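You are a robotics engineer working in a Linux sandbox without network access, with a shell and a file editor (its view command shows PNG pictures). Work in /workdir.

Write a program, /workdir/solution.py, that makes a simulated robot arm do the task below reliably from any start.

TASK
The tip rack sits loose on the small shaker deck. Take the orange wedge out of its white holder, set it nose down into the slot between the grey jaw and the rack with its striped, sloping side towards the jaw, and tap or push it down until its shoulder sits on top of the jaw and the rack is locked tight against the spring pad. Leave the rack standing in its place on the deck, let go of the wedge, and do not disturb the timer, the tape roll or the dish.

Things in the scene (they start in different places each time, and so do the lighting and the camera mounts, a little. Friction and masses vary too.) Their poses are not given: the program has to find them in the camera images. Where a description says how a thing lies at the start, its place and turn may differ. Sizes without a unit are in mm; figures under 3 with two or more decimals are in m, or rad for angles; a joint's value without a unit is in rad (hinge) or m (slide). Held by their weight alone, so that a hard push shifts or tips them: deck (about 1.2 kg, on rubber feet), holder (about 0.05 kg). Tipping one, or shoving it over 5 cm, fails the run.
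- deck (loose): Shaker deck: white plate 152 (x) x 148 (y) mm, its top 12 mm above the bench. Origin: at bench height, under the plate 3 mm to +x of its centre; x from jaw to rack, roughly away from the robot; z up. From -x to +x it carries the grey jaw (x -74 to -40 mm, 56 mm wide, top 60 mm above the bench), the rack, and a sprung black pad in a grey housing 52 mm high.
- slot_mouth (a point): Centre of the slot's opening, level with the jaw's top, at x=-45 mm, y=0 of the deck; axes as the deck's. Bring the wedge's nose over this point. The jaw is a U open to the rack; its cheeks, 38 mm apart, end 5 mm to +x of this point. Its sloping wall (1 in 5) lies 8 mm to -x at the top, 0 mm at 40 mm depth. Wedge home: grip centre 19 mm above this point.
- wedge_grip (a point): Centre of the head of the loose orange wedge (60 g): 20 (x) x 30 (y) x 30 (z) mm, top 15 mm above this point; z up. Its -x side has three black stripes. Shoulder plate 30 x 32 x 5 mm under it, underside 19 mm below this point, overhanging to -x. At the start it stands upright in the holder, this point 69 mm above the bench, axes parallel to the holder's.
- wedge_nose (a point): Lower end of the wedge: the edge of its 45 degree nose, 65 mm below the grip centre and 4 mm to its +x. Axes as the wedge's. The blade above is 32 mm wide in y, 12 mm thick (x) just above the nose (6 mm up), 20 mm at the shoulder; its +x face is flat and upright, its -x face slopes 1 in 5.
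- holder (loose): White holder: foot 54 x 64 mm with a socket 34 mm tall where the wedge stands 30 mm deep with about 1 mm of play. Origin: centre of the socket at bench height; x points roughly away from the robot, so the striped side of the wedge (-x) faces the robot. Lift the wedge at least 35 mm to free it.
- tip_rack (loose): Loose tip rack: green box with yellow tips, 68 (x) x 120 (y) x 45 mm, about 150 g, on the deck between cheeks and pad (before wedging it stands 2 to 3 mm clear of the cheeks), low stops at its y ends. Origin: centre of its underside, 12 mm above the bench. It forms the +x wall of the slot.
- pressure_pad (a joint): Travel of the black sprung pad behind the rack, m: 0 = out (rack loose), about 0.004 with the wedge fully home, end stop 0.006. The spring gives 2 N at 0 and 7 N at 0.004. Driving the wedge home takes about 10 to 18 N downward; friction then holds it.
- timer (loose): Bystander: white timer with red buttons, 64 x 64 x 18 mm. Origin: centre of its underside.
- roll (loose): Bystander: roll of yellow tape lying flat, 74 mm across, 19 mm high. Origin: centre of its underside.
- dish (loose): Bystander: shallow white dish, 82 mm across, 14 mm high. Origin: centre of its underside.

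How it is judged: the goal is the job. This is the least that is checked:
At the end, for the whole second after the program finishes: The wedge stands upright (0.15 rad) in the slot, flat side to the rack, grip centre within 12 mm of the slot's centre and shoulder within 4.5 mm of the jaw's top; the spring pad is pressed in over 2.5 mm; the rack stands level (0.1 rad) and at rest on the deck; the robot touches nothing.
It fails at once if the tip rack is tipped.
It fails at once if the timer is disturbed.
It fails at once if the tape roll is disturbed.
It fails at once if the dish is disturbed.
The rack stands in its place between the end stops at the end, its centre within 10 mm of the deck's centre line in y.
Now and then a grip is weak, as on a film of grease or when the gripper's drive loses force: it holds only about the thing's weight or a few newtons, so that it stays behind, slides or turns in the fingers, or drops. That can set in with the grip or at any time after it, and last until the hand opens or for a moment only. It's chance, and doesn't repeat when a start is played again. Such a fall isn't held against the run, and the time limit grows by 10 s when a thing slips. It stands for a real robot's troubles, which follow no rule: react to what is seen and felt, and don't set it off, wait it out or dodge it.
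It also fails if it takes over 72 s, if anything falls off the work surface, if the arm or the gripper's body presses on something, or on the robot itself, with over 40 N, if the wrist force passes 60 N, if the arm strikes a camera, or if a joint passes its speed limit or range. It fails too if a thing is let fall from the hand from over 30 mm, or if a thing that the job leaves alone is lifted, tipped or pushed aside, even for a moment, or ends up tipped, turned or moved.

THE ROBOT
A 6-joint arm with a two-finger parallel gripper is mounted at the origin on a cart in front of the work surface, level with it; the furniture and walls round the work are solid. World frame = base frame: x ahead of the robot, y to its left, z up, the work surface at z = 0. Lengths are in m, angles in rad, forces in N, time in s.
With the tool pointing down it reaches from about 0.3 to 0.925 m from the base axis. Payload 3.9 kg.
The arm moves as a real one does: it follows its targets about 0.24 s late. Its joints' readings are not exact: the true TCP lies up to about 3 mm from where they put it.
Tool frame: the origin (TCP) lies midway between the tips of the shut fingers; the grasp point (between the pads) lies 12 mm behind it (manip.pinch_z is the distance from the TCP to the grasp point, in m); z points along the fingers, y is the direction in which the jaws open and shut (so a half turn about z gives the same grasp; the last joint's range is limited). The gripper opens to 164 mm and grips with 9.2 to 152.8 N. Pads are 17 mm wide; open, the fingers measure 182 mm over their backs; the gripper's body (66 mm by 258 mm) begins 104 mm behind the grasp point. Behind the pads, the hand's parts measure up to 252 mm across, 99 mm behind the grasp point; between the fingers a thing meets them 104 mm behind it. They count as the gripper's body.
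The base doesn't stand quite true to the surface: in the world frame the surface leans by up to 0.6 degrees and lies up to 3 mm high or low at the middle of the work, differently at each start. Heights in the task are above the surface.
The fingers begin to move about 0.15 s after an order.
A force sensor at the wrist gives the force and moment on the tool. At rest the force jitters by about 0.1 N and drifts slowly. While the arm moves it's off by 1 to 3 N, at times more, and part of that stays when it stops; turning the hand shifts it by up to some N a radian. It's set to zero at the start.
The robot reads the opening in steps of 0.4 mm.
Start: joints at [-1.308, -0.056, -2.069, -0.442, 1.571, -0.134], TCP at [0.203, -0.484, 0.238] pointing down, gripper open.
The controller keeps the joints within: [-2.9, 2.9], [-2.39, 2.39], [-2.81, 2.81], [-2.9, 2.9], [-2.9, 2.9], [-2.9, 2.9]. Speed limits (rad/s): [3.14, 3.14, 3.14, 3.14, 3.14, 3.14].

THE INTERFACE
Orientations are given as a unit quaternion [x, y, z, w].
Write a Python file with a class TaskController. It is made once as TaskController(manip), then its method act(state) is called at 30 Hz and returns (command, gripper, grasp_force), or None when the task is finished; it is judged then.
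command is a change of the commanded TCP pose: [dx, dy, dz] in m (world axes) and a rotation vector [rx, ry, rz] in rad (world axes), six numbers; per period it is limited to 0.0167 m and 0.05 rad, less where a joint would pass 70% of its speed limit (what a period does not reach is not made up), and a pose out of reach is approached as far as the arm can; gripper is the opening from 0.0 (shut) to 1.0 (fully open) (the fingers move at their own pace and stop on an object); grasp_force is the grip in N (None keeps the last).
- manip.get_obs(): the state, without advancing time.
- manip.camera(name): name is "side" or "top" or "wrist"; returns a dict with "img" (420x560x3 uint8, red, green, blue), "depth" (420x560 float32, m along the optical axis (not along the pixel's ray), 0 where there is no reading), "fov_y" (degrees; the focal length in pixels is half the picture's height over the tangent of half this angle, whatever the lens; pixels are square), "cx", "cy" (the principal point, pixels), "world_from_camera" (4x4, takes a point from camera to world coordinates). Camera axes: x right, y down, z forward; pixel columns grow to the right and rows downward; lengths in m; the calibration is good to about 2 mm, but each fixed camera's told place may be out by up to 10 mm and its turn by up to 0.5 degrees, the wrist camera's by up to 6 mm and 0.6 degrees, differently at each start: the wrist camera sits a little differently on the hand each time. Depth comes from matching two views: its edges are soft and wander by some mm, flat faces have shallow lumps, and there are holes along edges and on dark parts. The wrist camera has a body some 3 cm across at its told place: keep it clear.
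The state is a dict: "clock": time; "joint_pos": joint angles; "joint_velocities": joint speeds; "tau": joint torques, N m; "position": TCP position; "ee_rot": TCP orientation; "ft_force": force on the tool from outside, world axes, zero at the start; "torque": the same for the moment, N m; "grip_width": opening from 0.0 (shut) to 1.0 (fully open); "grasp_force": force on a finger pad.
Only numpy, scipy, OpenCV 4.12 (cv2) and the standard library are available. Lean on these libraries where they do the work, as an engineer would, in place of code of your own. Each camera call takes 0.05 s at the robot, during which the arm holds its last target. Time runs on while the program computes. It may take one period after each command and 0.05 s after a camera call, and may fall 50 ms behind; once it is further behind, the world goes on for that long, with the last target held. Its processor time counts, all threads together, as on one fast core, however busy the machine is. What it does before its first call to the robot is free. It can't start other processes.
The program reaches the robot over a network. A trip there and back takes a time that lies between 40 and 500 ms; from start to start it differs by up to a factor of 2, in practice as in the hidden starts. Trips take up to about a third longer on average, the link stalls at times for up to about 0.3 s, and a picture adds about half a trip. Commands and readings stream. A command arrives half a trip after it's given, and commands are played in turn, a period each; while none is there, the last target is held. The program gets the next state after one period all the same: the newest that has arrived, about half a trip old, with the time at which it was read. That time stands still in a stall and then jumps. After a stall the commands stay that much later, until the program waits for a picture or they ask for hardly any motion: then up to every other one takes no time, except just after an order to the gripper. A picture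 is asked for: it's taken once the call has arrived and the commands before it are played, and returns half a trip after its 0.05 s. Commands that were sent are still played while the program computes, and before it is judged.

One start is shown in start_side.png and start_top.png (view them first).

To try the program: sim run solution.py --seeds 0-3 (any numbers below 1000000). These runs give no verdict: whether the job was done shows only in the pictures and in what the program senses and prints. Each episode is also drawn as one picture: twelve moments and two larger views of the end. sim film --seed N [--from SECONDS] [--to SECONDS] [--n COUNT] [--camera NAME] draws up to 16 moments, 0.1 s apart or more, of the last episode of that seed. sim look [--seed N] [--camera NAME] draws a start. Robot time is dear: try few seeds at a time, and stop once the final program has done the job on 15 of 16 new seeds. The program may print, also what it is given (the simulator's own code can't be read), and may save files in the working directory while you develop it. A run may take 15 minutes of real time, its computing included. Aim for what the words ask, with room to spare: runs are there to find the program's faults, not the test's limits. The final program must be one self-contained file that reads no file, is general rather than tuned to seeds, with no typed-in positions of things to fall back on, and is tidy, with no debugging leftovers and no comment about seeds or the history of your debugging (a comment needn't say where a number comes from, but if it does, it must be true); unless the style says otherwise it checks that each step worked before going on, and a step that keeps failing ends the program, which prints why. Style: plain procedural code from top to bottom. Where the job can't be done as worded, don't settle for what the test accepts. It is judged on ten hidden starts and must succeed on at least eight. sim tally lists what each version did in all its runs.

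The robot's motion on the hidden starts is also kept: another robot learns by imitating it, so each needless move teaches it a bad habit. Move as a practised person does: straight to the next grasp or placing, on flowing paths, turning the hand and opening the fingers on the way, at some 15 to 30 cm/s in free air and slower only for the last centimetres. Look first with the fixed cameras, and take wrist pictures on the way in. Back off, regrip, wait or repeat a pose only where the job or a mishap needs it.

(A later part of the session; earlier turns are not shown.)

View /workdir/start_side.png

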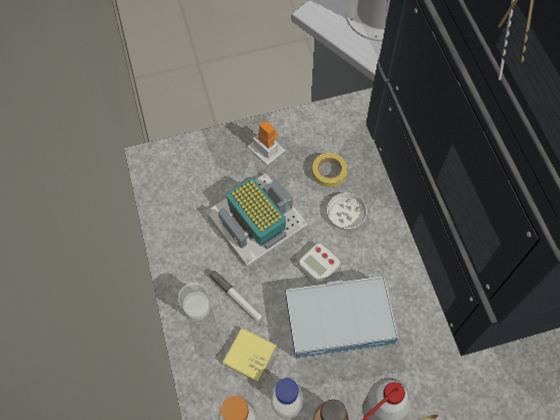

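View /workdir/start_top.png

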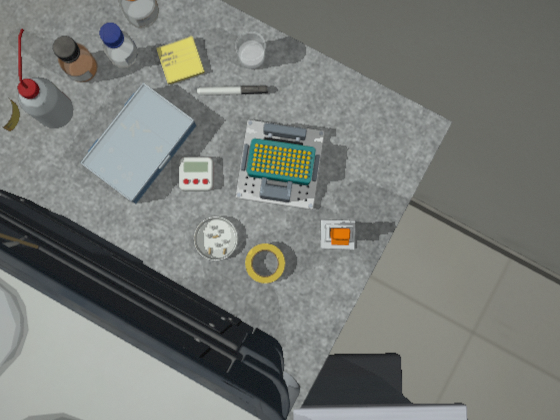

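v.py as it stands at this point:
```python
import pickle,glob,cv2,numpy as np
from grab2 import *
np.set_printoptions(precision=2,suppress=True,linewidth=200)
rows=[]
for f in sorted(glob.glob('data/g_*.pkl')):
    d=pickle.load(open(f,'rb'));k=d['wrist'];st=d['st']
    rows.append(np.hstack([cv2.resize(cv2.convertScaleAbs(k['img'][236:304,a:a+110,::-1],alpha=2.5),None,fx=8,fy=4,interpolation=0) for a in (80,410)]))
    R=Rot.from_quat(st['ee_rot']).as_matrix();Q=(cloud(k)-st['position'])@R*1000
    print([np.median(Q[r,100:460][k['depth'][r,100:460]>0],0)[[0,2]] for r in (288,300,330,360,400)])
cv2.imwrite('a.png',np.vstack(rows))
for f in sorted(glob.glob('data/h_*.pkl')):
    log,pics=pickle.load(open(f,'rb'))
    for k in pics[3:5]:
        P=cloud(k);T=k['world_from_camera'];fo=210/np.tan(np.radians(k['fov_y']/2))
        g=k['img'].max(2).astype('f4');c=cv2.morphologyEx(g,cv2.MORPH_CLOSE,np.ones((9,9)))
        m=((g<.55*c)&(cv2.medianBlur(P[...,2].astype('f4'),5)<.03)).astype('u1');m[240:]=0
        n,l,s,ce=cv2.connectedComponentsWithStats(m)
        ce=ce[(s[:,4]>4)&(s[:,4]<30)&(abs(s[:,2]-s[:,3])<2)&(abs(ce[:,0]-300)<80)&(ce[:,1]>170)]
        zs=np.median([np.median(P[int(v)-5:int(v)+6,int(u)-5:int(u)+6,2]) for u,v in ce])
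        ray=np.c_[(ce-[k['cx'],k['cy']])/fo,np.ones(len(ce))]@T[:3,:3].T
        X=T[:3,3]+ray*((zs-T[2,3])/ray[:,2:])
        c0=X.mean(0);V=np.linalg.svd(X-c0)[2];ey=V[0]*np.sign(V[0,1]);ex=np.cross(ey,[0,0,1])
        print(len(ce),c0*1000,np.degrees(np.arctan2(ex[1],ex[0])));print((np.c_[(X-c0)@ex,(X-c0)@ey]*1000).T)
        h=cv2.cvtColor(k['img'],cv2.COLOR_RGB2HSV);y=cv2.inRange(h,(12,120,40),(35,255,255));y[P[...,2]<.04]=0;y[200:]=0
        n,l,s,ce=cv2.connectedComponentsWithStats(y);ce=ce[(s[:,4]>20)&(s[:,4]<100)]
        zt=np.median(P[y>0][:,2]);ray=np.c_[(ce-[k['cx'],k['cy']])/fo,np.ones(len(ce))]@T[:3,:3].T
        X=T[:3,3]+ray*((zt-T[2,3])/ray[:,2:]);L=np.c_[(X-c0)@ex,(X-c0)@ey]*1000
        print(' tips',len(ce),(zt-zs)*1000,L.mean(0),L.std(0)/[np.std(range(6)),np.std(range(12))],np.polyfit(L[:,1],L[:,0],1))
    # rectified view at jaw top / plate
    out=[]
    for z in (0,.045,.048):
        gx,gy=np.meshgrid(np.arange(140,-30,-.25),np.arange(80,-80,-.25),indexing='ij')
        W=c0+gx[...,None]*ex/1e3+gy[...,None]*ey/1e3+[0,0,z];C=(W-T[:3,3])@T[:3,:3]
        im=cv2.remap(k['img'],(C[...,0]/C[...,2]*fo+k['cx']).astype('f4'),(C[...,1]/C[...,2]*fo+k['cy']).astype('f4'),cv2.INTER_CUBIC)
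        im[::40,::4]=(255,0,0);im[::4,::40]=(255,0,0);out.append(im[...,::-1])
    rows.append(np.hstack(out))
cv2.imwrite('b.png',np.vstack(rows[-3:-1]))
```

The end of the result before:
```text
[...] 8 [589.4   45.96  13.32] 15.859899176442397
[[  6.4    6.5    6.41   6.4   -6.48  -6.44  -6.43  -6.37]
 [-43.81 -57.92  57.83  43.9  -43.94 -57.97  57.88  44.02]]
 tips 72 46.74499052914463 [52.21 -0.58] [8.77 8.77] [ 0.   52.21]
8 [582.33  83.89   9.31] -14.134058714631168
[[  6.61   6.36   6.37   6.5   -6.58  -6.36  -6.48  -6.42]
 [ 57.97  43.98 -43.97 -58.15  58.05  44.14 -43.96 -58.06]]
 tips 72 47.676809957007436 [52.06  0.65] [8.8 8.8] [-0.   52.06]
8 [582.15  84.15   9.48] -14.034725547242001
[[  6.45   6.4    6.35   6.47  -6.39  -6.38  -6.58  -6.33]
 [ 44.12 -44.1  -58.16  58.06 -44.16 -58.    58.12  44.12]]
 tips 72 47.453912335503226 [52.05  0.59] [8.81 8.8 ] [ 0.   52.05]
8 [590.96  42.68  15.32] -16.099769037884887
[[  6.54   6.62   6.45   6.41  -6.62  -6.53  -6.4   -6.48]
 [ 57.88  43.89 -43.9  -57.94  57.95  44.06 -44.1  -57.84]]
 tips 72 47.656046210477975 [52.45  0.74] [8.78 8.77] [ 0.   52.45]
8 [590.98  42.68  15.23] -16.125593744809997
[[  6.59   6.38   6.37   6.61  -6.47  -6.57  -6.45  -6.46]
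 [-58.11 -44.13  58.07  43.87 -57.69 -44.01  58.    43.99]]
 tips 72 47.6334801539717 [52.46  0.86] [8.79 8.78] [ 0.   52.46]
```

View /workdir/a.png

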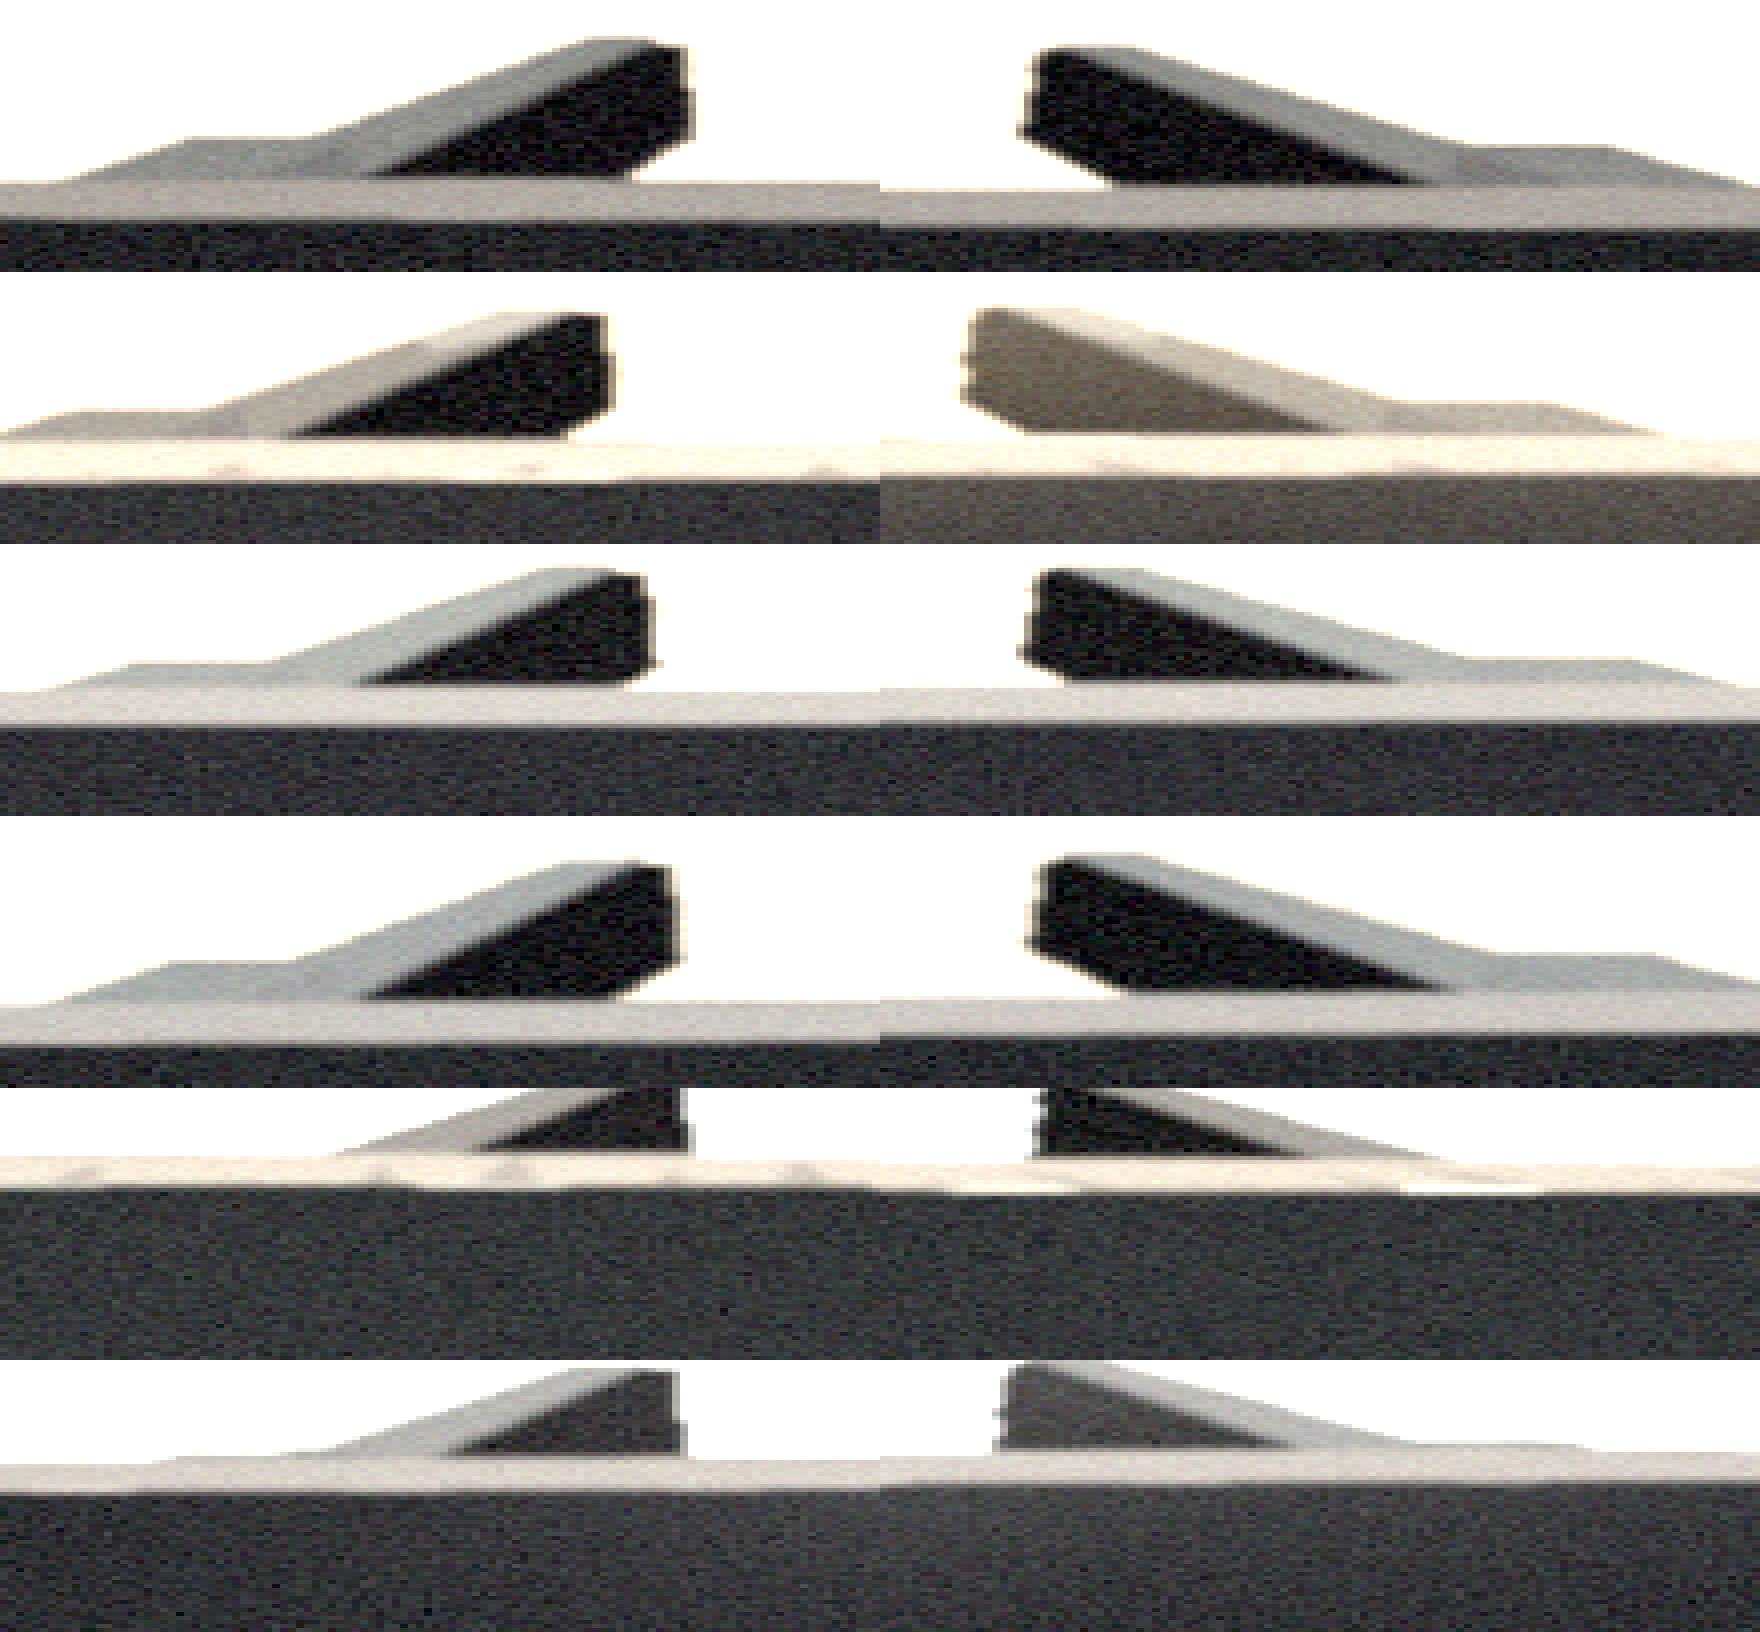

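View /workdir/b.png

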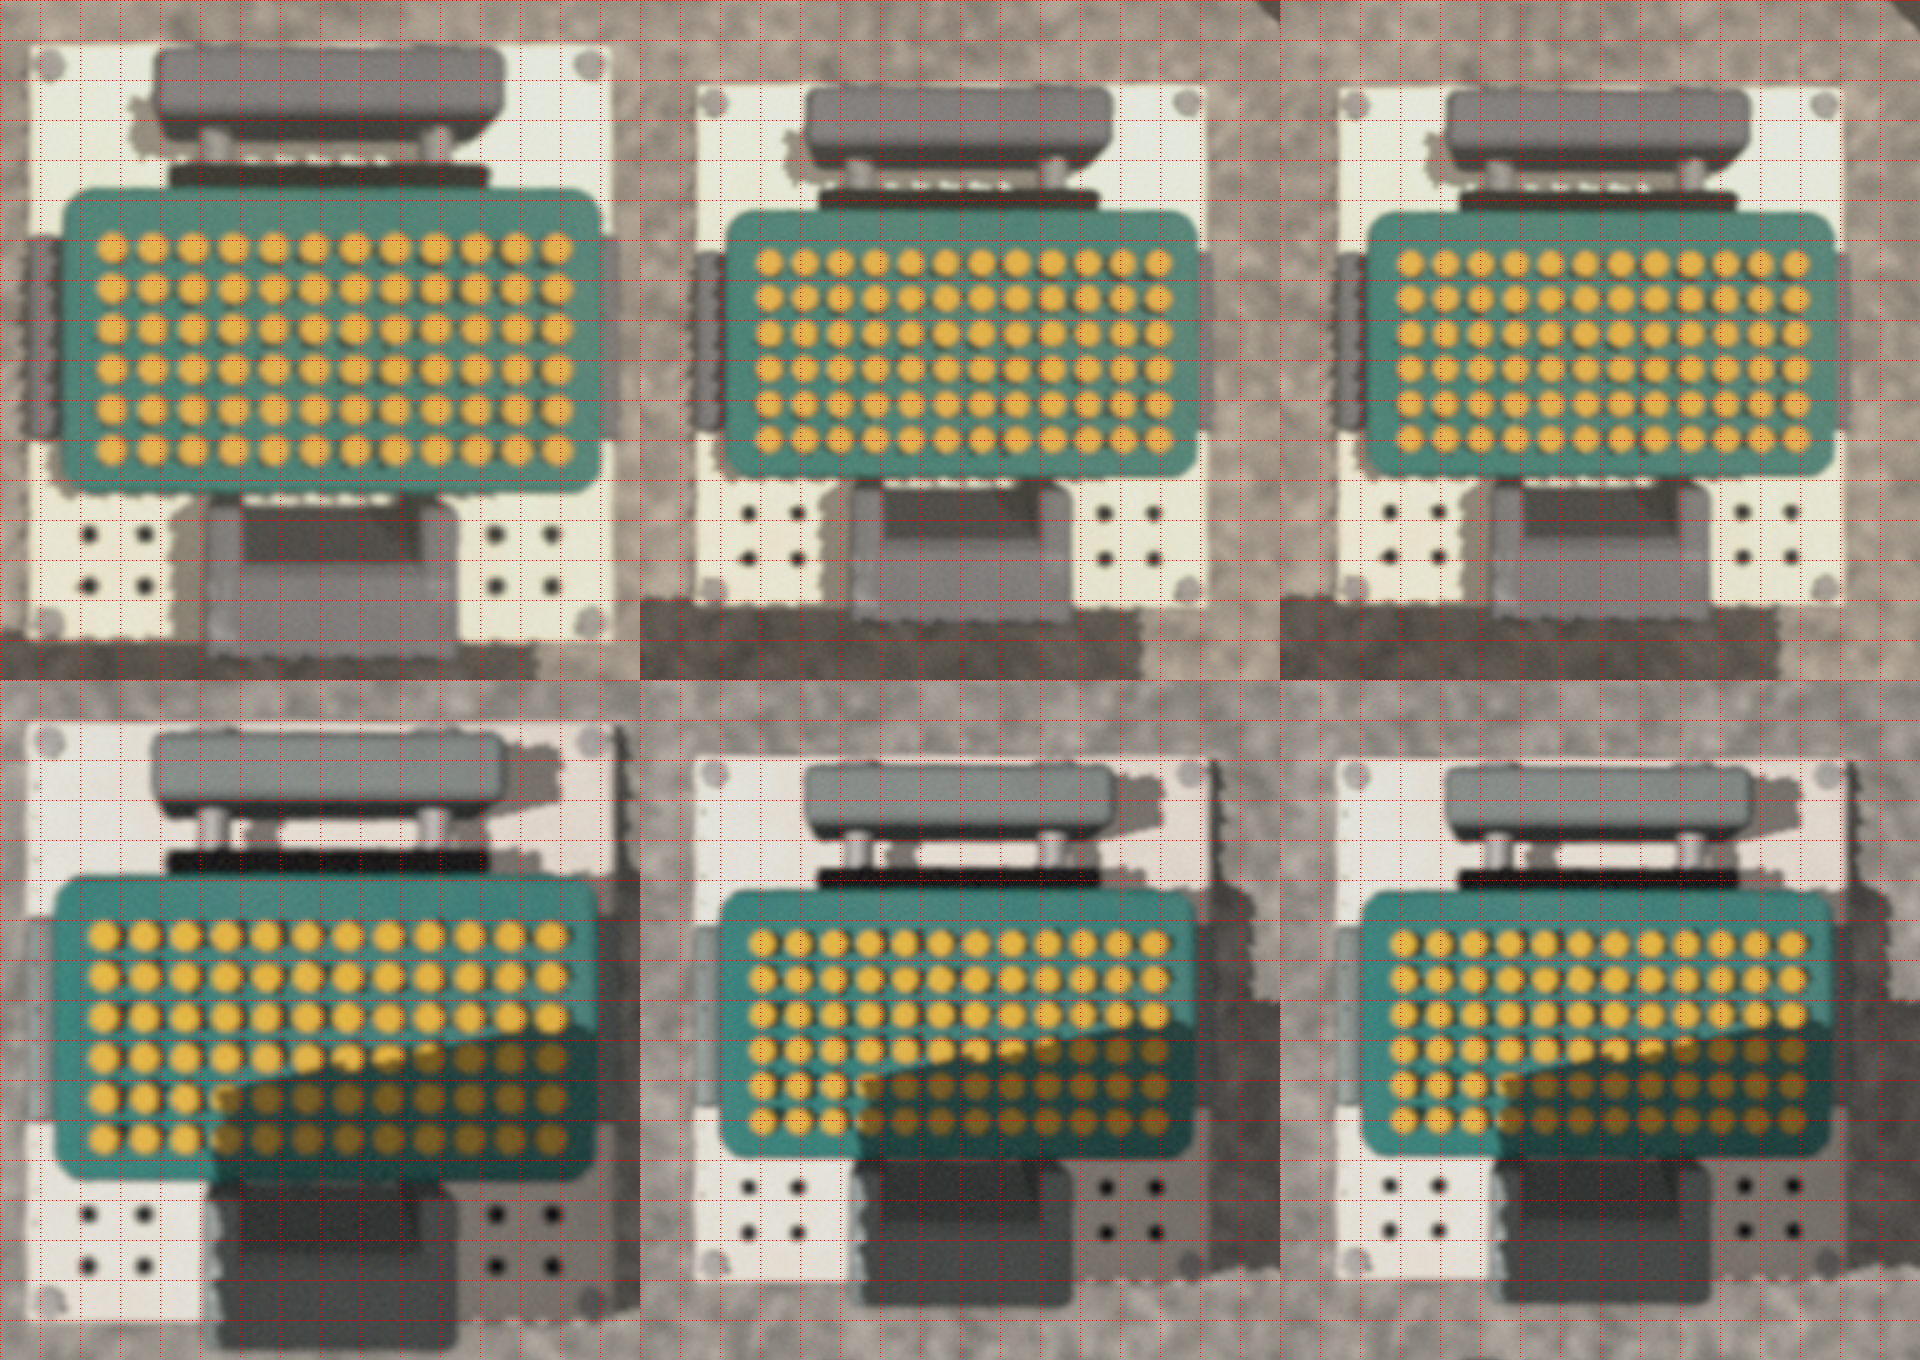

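```bash
cd /workdir; cat > solution.py <<'E'
"""Lock the tip rack on the shaker deck with the orange wedge.

The job is written top to bottom in job(). It and its steps are generators:
each value they yield is the motion command for one control period.
Poses are 4x4 matrices, in the world frame unless their name says otherwise.
"""
from types import SimpleNamespace

import cv2
import numpy as np
from scipy.optimize import least_squares
from scipy.spatial import ConvexHull
from scipy.spatial.transform import Rotation

cv2.setNumThreads(1)

MM = 1e-3
DT = 1 / 30
UP = np.array([0.0, 0.0, 1.0])

# Hand, in the tool frame.
FULL_OPENING = 164 * MM
BODY_FACE_X = 33 * MM
BODY_END_Z = -115.5 * MM

# Wedge, about its grip centre.
HEAD_WIDTH = 30 * MM
HEAD_TOP = 15 * MM
NOSE = np.array([4, 0, -65]) * MM
TCP_BELOW_GRIP = 7 * MM

# Deck, about the slot's mouth.
PLATE_Z = -48 * MM
PLATE_HOLES = np.array([(x, y) for x in (-20, -7) for y in (-58, -44, 44, 58)]) * MM
RACK_CENTRE_X = 41 * MM
HOME = np.array([2, 0, 19]) * MM
SLOPE = 1 / 5
ENTRY_X = -4.5 * MM

OPENING = 56 * MM
GRIP_FORCE = 50.0
SEATING_FORCE = 24.0
TRIES = 4


class StepFailed(Exception):
    """A step cannot be done; the message says why."""


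# ---------------------------------------------------------------- geometry

def pose(position=(0, 0, 0), rotvec=(0, 0, 0)):
    T = np.eye(4)
    T[:3, :3] = cv2.Rodrigues(np.array(rotvec, float))[0]
    T[:3, 3] = position
    return T


def apply(T, points):
    return points @ T[:3, :3].T + T[:3, 3]


def shifted(T, offset):
    return pose(offset) @ T


def turn_between(A, B):
    """Rotation vector, in world axes, that takes pose A to pose B."""
    return Rotation.from_matrix(B[:3, :3] @ A[:3, :3].T).as_rotvec()


def heading(T):
    return np.arctan2(T[1, 0], T[0, 0])


def prism(profile, width):
    """Corners of an x-z profile (mm) drawn out along y."""
    return np.array([(x, y, z) for x, z in profile for y in (-width / 2, width / 2)]) * MM


inv = np.linalg.inv
HEAD = prism([(-10, 15), (10, 15), (10, -15), (-10, -15)], 30)
SHOULDER = prism([(-20, -14), (10, -14), (10, -19), (-20, -19)], 32)
BLADE = prism([(-10, -19), (10, -19), (10, -59), (4, -65), (-2, -59)], 32)
BLADE_ABOVE_SOCKET = prism([(-10, -19), (10, -19), (10, -36), (-6.6, -36)], 32)
WEDGE_FACES = [np.unique(ConvexHull(part).equations.round(6), axis=0)
               for part in (HEAD, SHOULDER, BLADE)]
WEDGE_FROM_GRASP = pose((0, 0, -TCP_BELOW_GRIP), (np.pi, 0, 0))
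WEDGE_FROM_PUSH = pose((0, 0, HEAD_TOP), (np.pi, 0, 0))


# -------------------------------------------------------------- perception

def take_picture(robot, name):
    """A picture with its camera pose and a world point for every pixel."""
    shot = robot.manip.camera(name)
    rows, cols = shot["depth"].shape
    view = SimpleNamespace(
        img=shot["img"], depth=shot["depth"], valid=shot["depth"] > 0,
        hsv=cv2.cvtColor(shot["img"], cv2.COLOR_RGB2HSV),
        focal=rows / 2 / np.tan(np.radians(shot["fov_y"]) / 2),
        centre=np.array([shot["cx"], shot["cy"]]),
        camera=np.array(shot["world_from_camera"], float), tool=None)
    if name == "wrist" and robot.told_mount is not None:
        view.tool = view.camera @ inv(robot.told_mount)
        view.camera = view.tool @ robot.true_mount
    x = (np.arange(cols) - shot["cx"]) / view.focal * view.depth
    y = (np.arange(rows)[:, None] - shot["cy"]) / view.focal * view.depth
    view.points = cv2.transform(np.dstack([x, y, view.depth]).astype(np.float32), view.camera[:3])
    return view


def project(view, points):
    local = apply(inv(view.camera), points)
    return local[..., :2] / local[..., 2:] * view.focal + view.centre


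def rays(view, pixels):
    flat = (pixels - view.centre) / view.focal
    return np.c_[flat, np.ones(len(flat))] @ view.camera[:3, :3].T


def on_level(view, pixels, height):
    """Where the rays through some pixels meet a level plane."""
    eye, ray = view.camera[:3, 3], rays(view, pixels)
    return eye + ray * (height - eye[2]) / ray[:, 2:]


def blobs(mask, min_area):
    _, labels, stats, _ = cv2.connectedComponentsWithStats(mask.astype(np.uint8))
    return [labels == i for i in range(1, len(stats)) if stats[i, cv2.CC_STAT_AREA] >= min_area]


def calibrate_wrist_camera(robot):
    """Find where the camera really sits from its view of the open hand."""
    view = take_picture(robot, "wrist")
    tool = tool_pose(robot.state)
    told = inv(tool) @ view.camera

    # The flat face of the gripper's body gives x and two of the turns.
    points = apply(inv(tool), view.points[::4, ::4][view.valid[::4, ::4]])
    face = points[(abs(points[:, 0] - BODY_FACE_X) < 9 * MM) & (points[:, 2] < BODY_END_Z - 20 * MM)]
    if len(face) < 200:
        raise StepFailed("the wrist camera does not see the hand")
    middle = face.mean(axis=0)
    normal = np.linalg.svd(face - middle, full_matrices=False)[2][2]
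    mount = pose(rotvec=np.cross(normal * np.sign(normal[0]), (1, 0, 0))) @ told
    mount[0, 3] += BODY_FACE_X - apply(mount @ inv(told), middle)[0]
    mount[1:3, 3] = told[1:3, 3]

    # The lower edges of the two dark pads give y and z.
    view.camera = mount
    width = opening(robot)
    grey = np.log(view.img.mean(axis=2) + 20)
    slopes = []
    for side in (-1, 1):
        col, row = project(view, np.array([3 * MM, side * width / 2, 0])).round().astype(int)
        step = -side * np.diff(grey[row - 3:row + 4, col - 24:col + 25].mean(axis=0))
        near = np.argmax(step[2:-2]) + np.arange(5)
        edge = col - 23.5 + np.average(near, weights=np.maximum(step[near], 1e-6))
        ray = rays(view, np.array([[edge, row]]))[0]
        slopes.append(ray[1] / ray[2])
    height = width / (slopes[1] - slopes[0])
    by_pads = np.array([-np.mean(slopes) * height, -height])
    if np.linalg.norm(by_pads - told[1:3, 3]) < 12 * MM:
        mount[1:3, 3] = by_pads
    else:
        print("finger pads not made out: keeping the camera's told y and z")
    robot.told_mount, robot.true_mount = told, mount


def find_rack(view):
    """Rough pose of the slot's mouth, from the green rack next to it."""
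    green = cv2.inRange(view.hsv, (65, 90, 25), (100, 255, 255))
    green = cv2.morphologyEx(green, cv2.MORPH_CLOSE, np.ones((5, 5), np.uint8))
    for blob in blobs((green > 0) & view.valid, 500):
        top = np.percentile(view.points[blob][:, 2], 60)
        outline = on_level(view, np.argwhere(blob)[:, ::-1], top)[:, :2]
        centre, (a, b), angle = cv2.minAreaRect((outline / MM).astype(np.float32))
        if 55 < min(a, b) < 90 and 105 < max(a, b) < 140:
            yaw = np.radians(angle + (90 if a > b else 0))
            if np.dot(centre, (np.cos(yaw), np.sin(yaw))) < 0:
                yaw += np.pi
            rack = pose((centre[0] * MM, centre[1] * MM, top), yaw * UP)
            return rack @ pose((-RACK_CENTRE_X, 0, 2 * MM))
    return None


def orange(view):
    return cv2.inRange(view.hsv, (3, 140, 35), (21, 255, 255)) > 0


def find_wedge_roughly(view, slot):
    """Rough pose of the wedge standing in its holder, from a fixed camera."""
    found = []
    for blob in blobs(orange(view) & view.valid, 100):
        height = np.percentile(view.points[blob][:, 2], 85)
        outline = on_level(view, np.argwhere(blob)[:, ::-1], height - 8 * MM)[:, :2]
        centre, size, _ = cv2.minAreaRect((outline / MM).astype(np.float32))
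        if 0 < height - slot[2, 3] < 45 * MM and 18 < min(size) and max(size) < 55:
            found.append(np.array([*centre, 0]) * MM + (slot[2, 3] + 9 * MM) * UP)
    if not found:
        return None
    position = min(found, key=lambda p: np.linalg.norm(p - slot[:3, 3]))
    return pose(position, np.arctan2(position[1], position[0]) * UP)


def wedge_pixels(view, near, reach):
    """Outline pixels and surface points of the orange patch nearest to a point."""
    mask = orange(view)
    mask = cv2.morphologyEx(mask.astype(np.uint8), cv2.MORPH_OPEN, np.ones((3, 3), np.uint8))
    best = None
    for blob in blobs(mask, 350):
        core = (cv2.erode(blob.astype(np.uint8), np.ones((5, 5), np.uint8)) > 0) & view.valid
        if core.sum() > 60:
            distance = np.linalg.norm(np.median(view.points[core], axis=0) - near)
            if distance < reach:
                reach, best = distance, (blob, core)
    if best is None:
        return None
    blob, core = best
    outline = max(cv2.findContours(blob.astype(np.uint8), cv2.RETR_EXTERNAL,
                                   cv2.CHAIN_APPROX_NONE)[0], key=len)[::2, 0].astype(float)
    # Drop the stretch of outline where the gripper's body cuts off the view.
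    ray = rays(view, outline) @ view.tool[:3, :3]
    eye = apply(inv(view.tool), view.camera[:3, 3])
    passes_at = eye[0] + ray[:, 0] / ray[:, 2] * (BODY_END_Z - eye[2])
    surface = view.points[core].astype(float)
    return outline[passes_at > BODY_FACE_X + 1.5 * MM], surface[::len(surface) // 100 + 1]


def fit_wedge(view, pixels, guess, freedom, parts=(HEAD, SHOULDER, BLADE)):
    """Fit the wedge's shape to its outline and surface points.

    freedom is how far the pose may stray from the guess along (m) and about
    (rad) the wedge's own axes. Returns the pose and the mean misfit.
    """
    outline, surface = pixels
    freedom = np.array(freedom, float)
    pixel_size = np.linalg.norm(guess[:3, 3] - view.camera[:3, 3]) / view.focal
    corners = np.vstack(parts)
    cuts = np.cumsum([len(part) for part in parts])[:-1]

    def posed(x):
        return guess @ pose(x[:3] * freedom[:3], x[3:] * freedom[3:])

    def residuals(x):
        T = posed(x)
        off_outline = []
        for flat in np.split(project(view, apply(T, corners)), cuts):
            hull = flat[cv2.convexHull(flat.astype(np.float32), returnPoints=False)[:, 0]]
            along = np.roll(hull, -1, axis=0) - hull
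            out = along[:, ::-1] * (1, -1) / np.hypot(*along.T)[:, None]
            off_outline.append((outline @ out.T - (hull * out).sum(axis=1)).max(axis=1))
        local = (surface - T[:3, 3]) @ T[:3, :3]
        off_surface = [(local @ f[:, :3].T + f[:, 3]).max(axis=1) for f in WEDGE_FACES]
        return np.r_[(np.min(off_outline, axis=0) + 0.5) * pixel_size / MM,
                     np.min(off_surface, axis=0) / MM, x]

    fit = least_squares(residuals, np.zeros(6), loss="soft_l1", f_scale=0.7,
                        ftol=2e-3, max_nfev=25)
    return posed(fit.x), np.abs(fit.fun[:-6]).mean() * MM


def find_standing_wedge(view, guess, parts):
    """Exact pose of the wedge where it stands, from a wrist picture."""
    pixels = wedge_pixels(view, guess[:3, 3], 40 * MM)
    if pixels is None:
        return None
    surface = pixels[1]
    top = surface[surface[:, 2] > np.percentile(surface[:, 2], 80) - 2 * MM]
    angle = np.radians(cv2.minAreaRect((top[:, :2] / MM).astype(np.float32))[2])
    yaw = heading(guess) + (angle - heading(guess) + np.pi / 4) % (np.pi / 2) - np.pi / 4
    start = pose(top.mean(axis=0) - HEAD_TOP * UP, yaw * UP)
    wedge, misfit = fit_wedge(view, pixels, start, (0.01, 0.01, 0.01, 0.005, 0.02, 0.3), parts)
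    return wedge if misfit < 1.2 * MM else None


def find_held_wedge(view, wedge_from_tool):
    """Pose of the tool in the wedge's frame, as the wedge now sits in the fingers."""
    guess = view.tool @ inv(wedge_from_tool)
    pixels = wedge_pixels(view, guess[:3, 3], 50 * MM)
    if pixels is None:
        return None
    wedge, misfit = fit_wedge(view, pixels, guess, (0.005, 0.001, 0.01, 0.002, 0.05, 0.002))
    return inv(wedge) @ view.tool if misfit < 1.5 * MM else None


def find_slot(view, guess):
    """Exact pose of the slot's mouth, from the black holes either side of the jaw."""
    value = view.hsv[..., 2]
    around = cv2.morphologyEx(value, cv2.MORPH_CLOSE, np.ones((9, 9), np.uint8))
    _, _, stats, centres = cv2.connectedComponentsWithStats((value < 0.6 * around).astype(np.uint8))
    round_spot = (stats[:, 4] >= 4) & (stats[:, 4] < 45) & (abs(stats[:, 2] - stats[:, 3]) <= 2)
    spots = centres[round_spot]

    local = apply(inv(guess), view.points[::2, ::2][view.valid[::2, ::2]])
    plate = local[(abs(local[:, 0] + 13 * MM) < 12 * MM) & (abs(abs(local[:, 1]) - 51 * MM) < 12 * MM)
                  & (abs(local[:, 2] - PLATE_Z) < 20 * MM)]
    if len(plate) < 30 or len(spots) < 5:
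        return None
    plate_height = guess[2, 3] + np.median(plate[:, 2])
    seen = apply(inv(guess), on_level(view, spots, plate_height))[:, :2]

    # Every near pairing of a spot and a hole proposes a shift; the best supported wins.
    shifts = (seen[:, None] - PLATE_HOLES).reshape(-1, 2)
    close = np.flatnonzero(np.hypot(*shifts.T) < 25 * MM)
    if len(close) < 5:
        return None
    agree = np.linalg.norm(shifts[close, None] - shifts[close], axis=2) < 6 * MM
    spot, hole = np.divmod(close[agree[np.argmax(agree.sum(axis=1))]], len(PLATE_HOLES))
    if len(spot) < 5:
        return None
    M, inliers = cv2.estimateAffinePartial2D(PLATE_HOLES[hole] / MM, seen[spot] / MM,
                                             ransacReprojThreshold=1.0)
    if M is None or inliers.sum() < 5 or abs(np.hypot(M[0, 0], M[1, 0]) - 1) > 0.02:
        return None
    rise = plate_height - PLATE_Z - guess[2, 3]
    return guess @ pose((M[0, 2] * MM, M[1, 2] * MM, rise), heading(M) * UP)


def rack_position(view, slot):
    """Middle of the rack's far top edge, in the slot's frame."""
    green = cv2.inRange(view.hsv, (65, 70, 20), (100, 255, 255))
    green = cv2.morphologyEx(green, cv2.MORPH_OPEN, np.ones((3, 3), np.uint8))
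    local = apply(inv(slot), on_level(view, np.argwhere(green)[:, ::-1], slot[2, 3] - 3 * MM))
    local = local[(abs(local[:, 0] - RACK_CENTRE_X) < 50 * MM) & (abs(local[:, 1]) < 80 * MM)]
    if len(local) < 1000:
        return None
    return np.array([np.percentile(local[:, 0], 99.5), np.percentile(local[:, 1], (0.5, 99.5)).mean()])


# ------------------------------------------------------------------ motion

def tool_pose(state):
    return pose(state["position"], Rotation.from_quat(state["ee_rot"]).as_rotvec())


def opening(robot):
    return robot.state["grip_width"] * FULL_OPENING


def command(robot, target):
    """The command that moves the commanded pose to a nearby target."""
    change = np.r_[target[:3, 3] - robot.target[:3, 3], turn_between(robot.target, target)]
    robot.target = target
    return change


def hold(seconds):
    for _ in range(round(seconds / DT)):
        yield np.zeros(6)


def glide(robot, goal, via=(), speed=0.28, end_speed=0.0, turn_span=(0, 1), corner=35 * MM):
    """Move to a pose on one smooth path that rounds the corners at the via points.

    The hand turns during turn_span, given as shares of the path's length.
    """
    start = robot.target
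    knots = np.array([start[:3, 3], *via, goal[:3, 3]])
    path = [knots[:1]]
    t = np.linspace(0, 1, 12)[:, None]
    for before, knot, after in zip(knots, knots[1:], knots[2:]):
        a, b = (knot + (p - knot) * min(0.5, corner / (np.linalg.norm(p - knot) + 1e-9))
                for p in (before, after))
        path.append((1 - t) ** 2 * a + 2 * t * (1 - t) * knot + t ** 2 * b)
    path = np.vstack(path + [knots[-1:]])
    arc = np.r_[0, np.cumsum(np.linalg.norm(np.diff(path, axis=0), axis=1))]
    length = arc[-1] + 1e-6

    turn = turn_between(start, goal)
    turn_length = (turn_span[1] - turn_span[0]) * length
    speed = min(speed, 0.75 * turn_length / (np.linalg.norm(turn) + 1e-6))
    accel = 3 * speed
    done, v = 0.0, 0.0
    while done < length:
        v = min(v + accel * DT, speed, np.sqrt(end_speed ** 2 + 1.5 * accel * (length - done)))
        done = min(length, done + v * DT)
        share = np.clip((done - turn_span[0] * length) / turn_length, 0, 1)
        target = pose(rotvec=turn * share ** 2 * (3 - 2 * share)) @ start
        target[:3, 3] = [np.interp(done, arc, axis) for axis in path.T]
        yield command(robot, target)


def wait_for(condition, seconds):
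    """Hold still until a condition is met; returns whether it was."""
    for _ in range(round(seconds / DT)):
        if condition():
            return True
        yield np.zeros(6)
    return condition()


# ------------------------------------------------------------------- steps

def survey(robot):
    """Rough poses of the slot and the wedge, from the fixed cameras."""
    for name in ("top", "side"):
        view = take_picture(robot, name)
        slot = find_rack(view)
        wedge = None if slot is None else find_wedge_roughly(view, slot)
        if wedge is not None:
            return slot, wedge
    raise StepFailed("the fixed cameras do not show the rack and the wedge")


def holding(robot):
    return abs(opening(robot) - HEAD_WIDTH) < 4 * MM


def grasp(robot, wedge):
    """Come down round the wedge's head and shut the fingers on it."""
    goal = wedge @ WEDGE_FROM_GRASP
    yield from glide(robot, goal, via=[goal[:3, 3] + 35 * MM * UP], speed=0.16, turn_span=(0, 0.7))
    yield from hold(0.1)
    robot.opening = 0.0
    yield from wait_for(lambda: robot.state["grasp_force"] > 0.5 * GRIP_FORCE
                        or opening(robot) < HEAD_WIDTH + 1 * MM, 2.0)
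    return holding(robot)


def over_slot(slot, height):
    """Wedge pose on the way in, with the shoulder a given height above the jaw."""
    x = max(ENTRY_X, HOME[0] - SLOPE * height)
    return slot @ pose((x, 0, HOME[2] + height))


def press_home(robot, slot, wedge_from_tool, height):
    """Push the wedge down along the jaw's slope until its shoulder bears on the jaw."""
    rest = robot.rest_force
    sidestep = np.zeros(3)
    speed = 0.05
    for _ in range(round(8 / DT)):
        force = slot[:3, :3].T @ (robot.state["ft_force"] - rest)
        if force[2] > SEATING_FORCE or height < -6 * MM:
            break
        speed = np.clip(2.0 * height, 0.004, 0.05)
        height -= speed * DT
        yield command(robot, over_slot(slot, height) @ pose(sidestep) @ wedge_from_tool)
    print("press", height, force)


def job(robot):
    slot, wedge = survey(robot)
    calibrate_wrist_camera(robot)

    robot.opening = OPENING
    hover = shifted(wedge @ WEDGE_FROM_GRASP, 70 * MM * UP)
    yield from glide(robot, hover, via=[hover[:3, 3] * 0.85 + 0.15 * robot.target[:3, 3] + 15 * MM * UP], corner=0.08)
    wedge = find_standing_wedge(take_picture(robot, "wrist"), wedge, (HEAD, SHOULDER, BLADE_ABOVE_SOCKET))
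    print("wedge", wedge[:3, 3], heading(wedge))
    ok = yield from grasp(robot, wedge)
    print("grasp", ok, opening(robot))

    look = slot @ pose((-18 * MM, 0, 85 * MM)) @ WEDGE_FROM_GRASP
    lifted = np.r_[robot.target[:2, 3], look[2, 3] + 8 * MM]
    yield from glide(robot, look, via=[lifted], speed=0.2, turn_span=(0.4, 1))
    view = take_picture(robot, "wrist")
    wedge_from_tool = find_held_wedge(view, WEDGE_FROM_GRASP)
    if not holding(robot) or wedge_from_tool is None:
        raise StepFailed("lost")
    print("held", wedge_from_tool[:3, 3] / MM, turn_between(WEDGE_FROM_GRASP, wedge_from_tool))
    slot = find_slot(view, slot)
    print("slot", slot[:3, 3], heading(slot), rack_position(view, slot))
    robot.rest_force = robot.state["ft_force"].copy()
    entry = over_slot(slot, 50 * MM) @ wedge_from_tool
    yield from glide(robot, entry, via=[entry[:3, 3] + 10 * MM * UP], speed=0.08, end_speed=0.05, turn_span=(0, 0.8))
    yield from press_home(robot, slot, wedge_from_tool, 50 * MM)
    yield from hold(0.7)

    robot.opening = OPENING
    yield from wait_for(lambda: opening(robot) > HEAD_WIDTH + 3 * MM, 2.0)
    away = shifted(robot.target, slot[:3, :3] @ (-20 * MM, 0, 65 * MM))
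    yield from glide(robot, away, via=[robot.target[:3, 3] + 40 * MM * UP], speed=0.18)
    view = take_picture(robot, "wrist")
    slot2 = find_slot(view, slot)
    wedge = find_standing_wedge(view, over_slot(slot2, 0), (HEAD, SHOULDER))
    print("end", (inv(slot) @ slot2)[:3, 3] / MM, rack_position(view, slot2))
    print((inv(slot2) @ wedge)[:3, 3] / MM, turn_between(slot2, wedge))


class TaskController:
    def __init__(self, manip):
        self.robot = SimpleNamespace(manip=manip, state=None, target=None, opening=FULL_OPENING,
                                     told_mount=None, true_mount=None)
        self.steps = job(self.robot)

    def act(self, state):
        robot = self.robot
        robot.state = state
        if robot.target is None:
            robot.target = tool_pose(state)
        try:
            change = next(self.steps, None)
        except StepFailed as reason:
            print("stopped:", reason)
            return None
        if change is None:
            return None
        return change, robot.opening / FULL_OPENING, GRIP_FORCE
E
cat > tail.py <<'E'

import pickle as _pk, time as _t, traceback as _tb
np.set_printoptions(precision=4,suppress=True,linewidth=160)
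_Base=TaskController
class _M:
    def __init__(s,m): s.m=m;s.pics=[];s.pinch_z=m.pinch_z;s.n=0
    def camera(s,c):
        k=s.m.camera(c);s.pics.append((c,s.n,k));return k
    def get_obs(s): return s.m.get_obs()
class TaskController(_Base):
    def __init__(s,m): s.mm=_M(m);super().__init__(s.mm);s.log=[]
    def act(s,st):
        try: r=super().act(st)
        except Exception: print(_tb.format_exc());r=None
        s.log.append((dict(st),s.robot.target.copy(),s.robot.opening));s.mm.n=len(s.log)
        if r is None:
            n='data/r_%d.pkl'%int(_t.time()*1000);print(n)
            _pk.dump((s.log,s.mm.pics),open(n,'wb'))
        return r
E
cat > off.py <<'E'
import pickle,glob,time
from solution import *
np.set_printoptions(precision=4,suppress=True,linewidth=160)
class M:
    def camera(s,c): return s.d[c]
def mk(): return SimpleNamespace(manip=M(),told_mount=None,true_mount=None)
if __name__=='__main__':
  cal=[]
  for f in sorted(glob.glob('data/g_*.pkl')):
    r=mk();r.manip.d=d=pickle.load(open(f,'rb'));r.state=d['st'];t=time.time()
    calibrate_wrist_camera(r);print('cal',(r.true_mount-r.told_mount)[:3,3]/MM,np.degrees(turn_between(r.told_mount,r.true_mount)),time.time()-t)
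    cal.append(r)
    for c in('top','side'):
        v=take_picture(r,c);s=find_rack(v);w=None if s is None else find_wedge_roughly(v,s)
        print('  ',c,s is not None and (s[:3,3],heading(s)),w is not None and w[:3,3])
  for f in sorted(glob.glob('data/h_*.pkl')):
    log,p=pickle.load(open(f,'rb'));r=mk();r.manip.d={'top':p[0]};s,w=survey(r)
    r=min(cal,key=lambda c:np.linalg.norm(c.manip.d['top']['world_from_camera']-p[0]['world_from_camera']))
    print('rough',w[:3,3],s[:3,3],heading(s))
    for k in p[1:3]:
        r.manip.d['wrist']=k;t=time.time();v=take_picture(r,'wrist');W=find_standing_wedge(v,w,(HEAD,SHOULDER,BLADE_ABOVE_SOCKET));print(W[:3,3],turn_between(np.eye(4),W),time.time()-t)
    for k in p[3:5]:
        r.manip.d['wrist']=k;t=time.time();v=take_picture(r,'wrist');S=find_slot(v,s);print(S[:3,3],heading(S),rack_position(v,S),time.time()-t)
E
OMP_NUM_THREADS=1 python3 off.py
```

```text
cal [ 5.3422 -2.0731  4.1011] [-0.      0.0781 -0.2897] 0.6692848205566406
   top (array([0.604, 0.087, 0.064]), np.float64(-0.259430772325633)) [0.512  0.1135 0.073 ]
   side (array([0.6178, 0.1027, 0.0527]), np.float64(-0.24252209624861124)) [0.5296 0.1257 0.0617]
cal [2.8933 4.3667 4.8595] [-0.      0.1837  0.1877] 0.23283886909484863
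   top (array([0.5953, 0.0607, 0.0611]), np.float64(0.2704309924977189)) [0.4923 0.082  0.0701]
   side (array([0.6063, 0.0498, 0.0517]), np.float64(0.26276083888693846)) [0.506  0.069  0.0607]
cal [ 0.1766 -0.0262  7.0674] [0.     0.2147 0.0193] 0.367110013961792
   top (array([0.5995, 0.0607, 0.0549]), np.float64(0.056648399152698106)) [0.4995 0.0919 0.0639]
   side (array([0.6086, 0.081 , 0.0683]), np.float64(0.04384701239517515)) [0.5157 0.1086 0.0773]
cal [ 3.9583 -1.0222  6.1745] [0.     0.1781 0.1562] 0.14770126342773438
   top (array([0.6082, 0.0415, 0.0647]), np.float64(-0.30653410252586455)) [0.445  0.0481 0.0737]
   side (array([0.6047, 0.0528, 0.0507]), np.float64(-0.2987779121671183)) False
cal [-3.2375 -2.112   2.869 ] [-0.     -0.0653 -0.2833] 0.3014862537384033
   top (array([0.5816, 0.2181, 0.0552]), np.float64(-0.1398429883142243)) [0.4474 0.1699 0.0642]
   side (array([0.592 , 0.2281, 0.0687]), np.float64(-0.13121487901458573)) [0.461  0.176  0.0777]
cal [-0.9703  0.2114 -0.4057] [0.     0.2195 0.3041] 0.13732266426086426
   top (array([0.5346, 0.2118, 0.0468]), np.float64(-0.2706163152200747)) [0.5428 0.0697 0.0558]
   side (array([0.5423, 0.2058, 0.0582]), np.float64(-0.24799435965650599)) [0.5613 0.0687 0.0672]
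rough [0.4927 0.0815 0.0701] [0.5954 0.0608 0.0611] 0.27043077611588023
[0.5073 0.067  0.0652] [ 0.0016 -0.052   0.1762] 0.13477325439453125
[0.5066 0.0672 0.0651] [-0.0124 -0.0712  0.1937] 0.18523359298706055
[0.6073 0.0466 0.0562] 0.27414501486928217 [0.0739 0.0001] 0.015374183654785156
[0.6072 0.0466 0.0562] 0.2731615467827731 [0.0738 0.    ] 0.011719942092895508
rough [0.5123 0.1151 0.0722] [0.604  0.0869 0.0632] -0.25677307071578803
[0.5118 0.109  0.0613] [-0.0338 -0.0828 -0.2516] 0.023328542709350586
[0.5117 0.1087 0.0614] [-0.0212 -0.0888 -0.2379] 0.08467674255371094
[0.6017 0.081  0.0533] -0.24094508228032097 [0.0749 0.0011] 0.011383295059204102
[0.6015 0.0812 0.0533] -0.23985763256457118 [0.0749 0.0009] 0.009954452514648438
rough [0.445  0.0478 0.0714] [0.6085 0.0413 0.0624] -0.3083610310336591
[0.4465 0.0439 0.0657] [-0.0243 -0.078  -0.4848] 0.03684282302856445
[0.4463 0.0437 0.0659] [-0.0152 -0.0826 -0.5126] 0.035601139068603516
[0.6092 0.0386 0.057 ] -0.2832996703078881 [0.0749 0.0013] 0.25124597549438477
[0.6092 0.0384 0.057 ] -0.283649309164054 [0.075  0.0013] 0.17815661430358887
```

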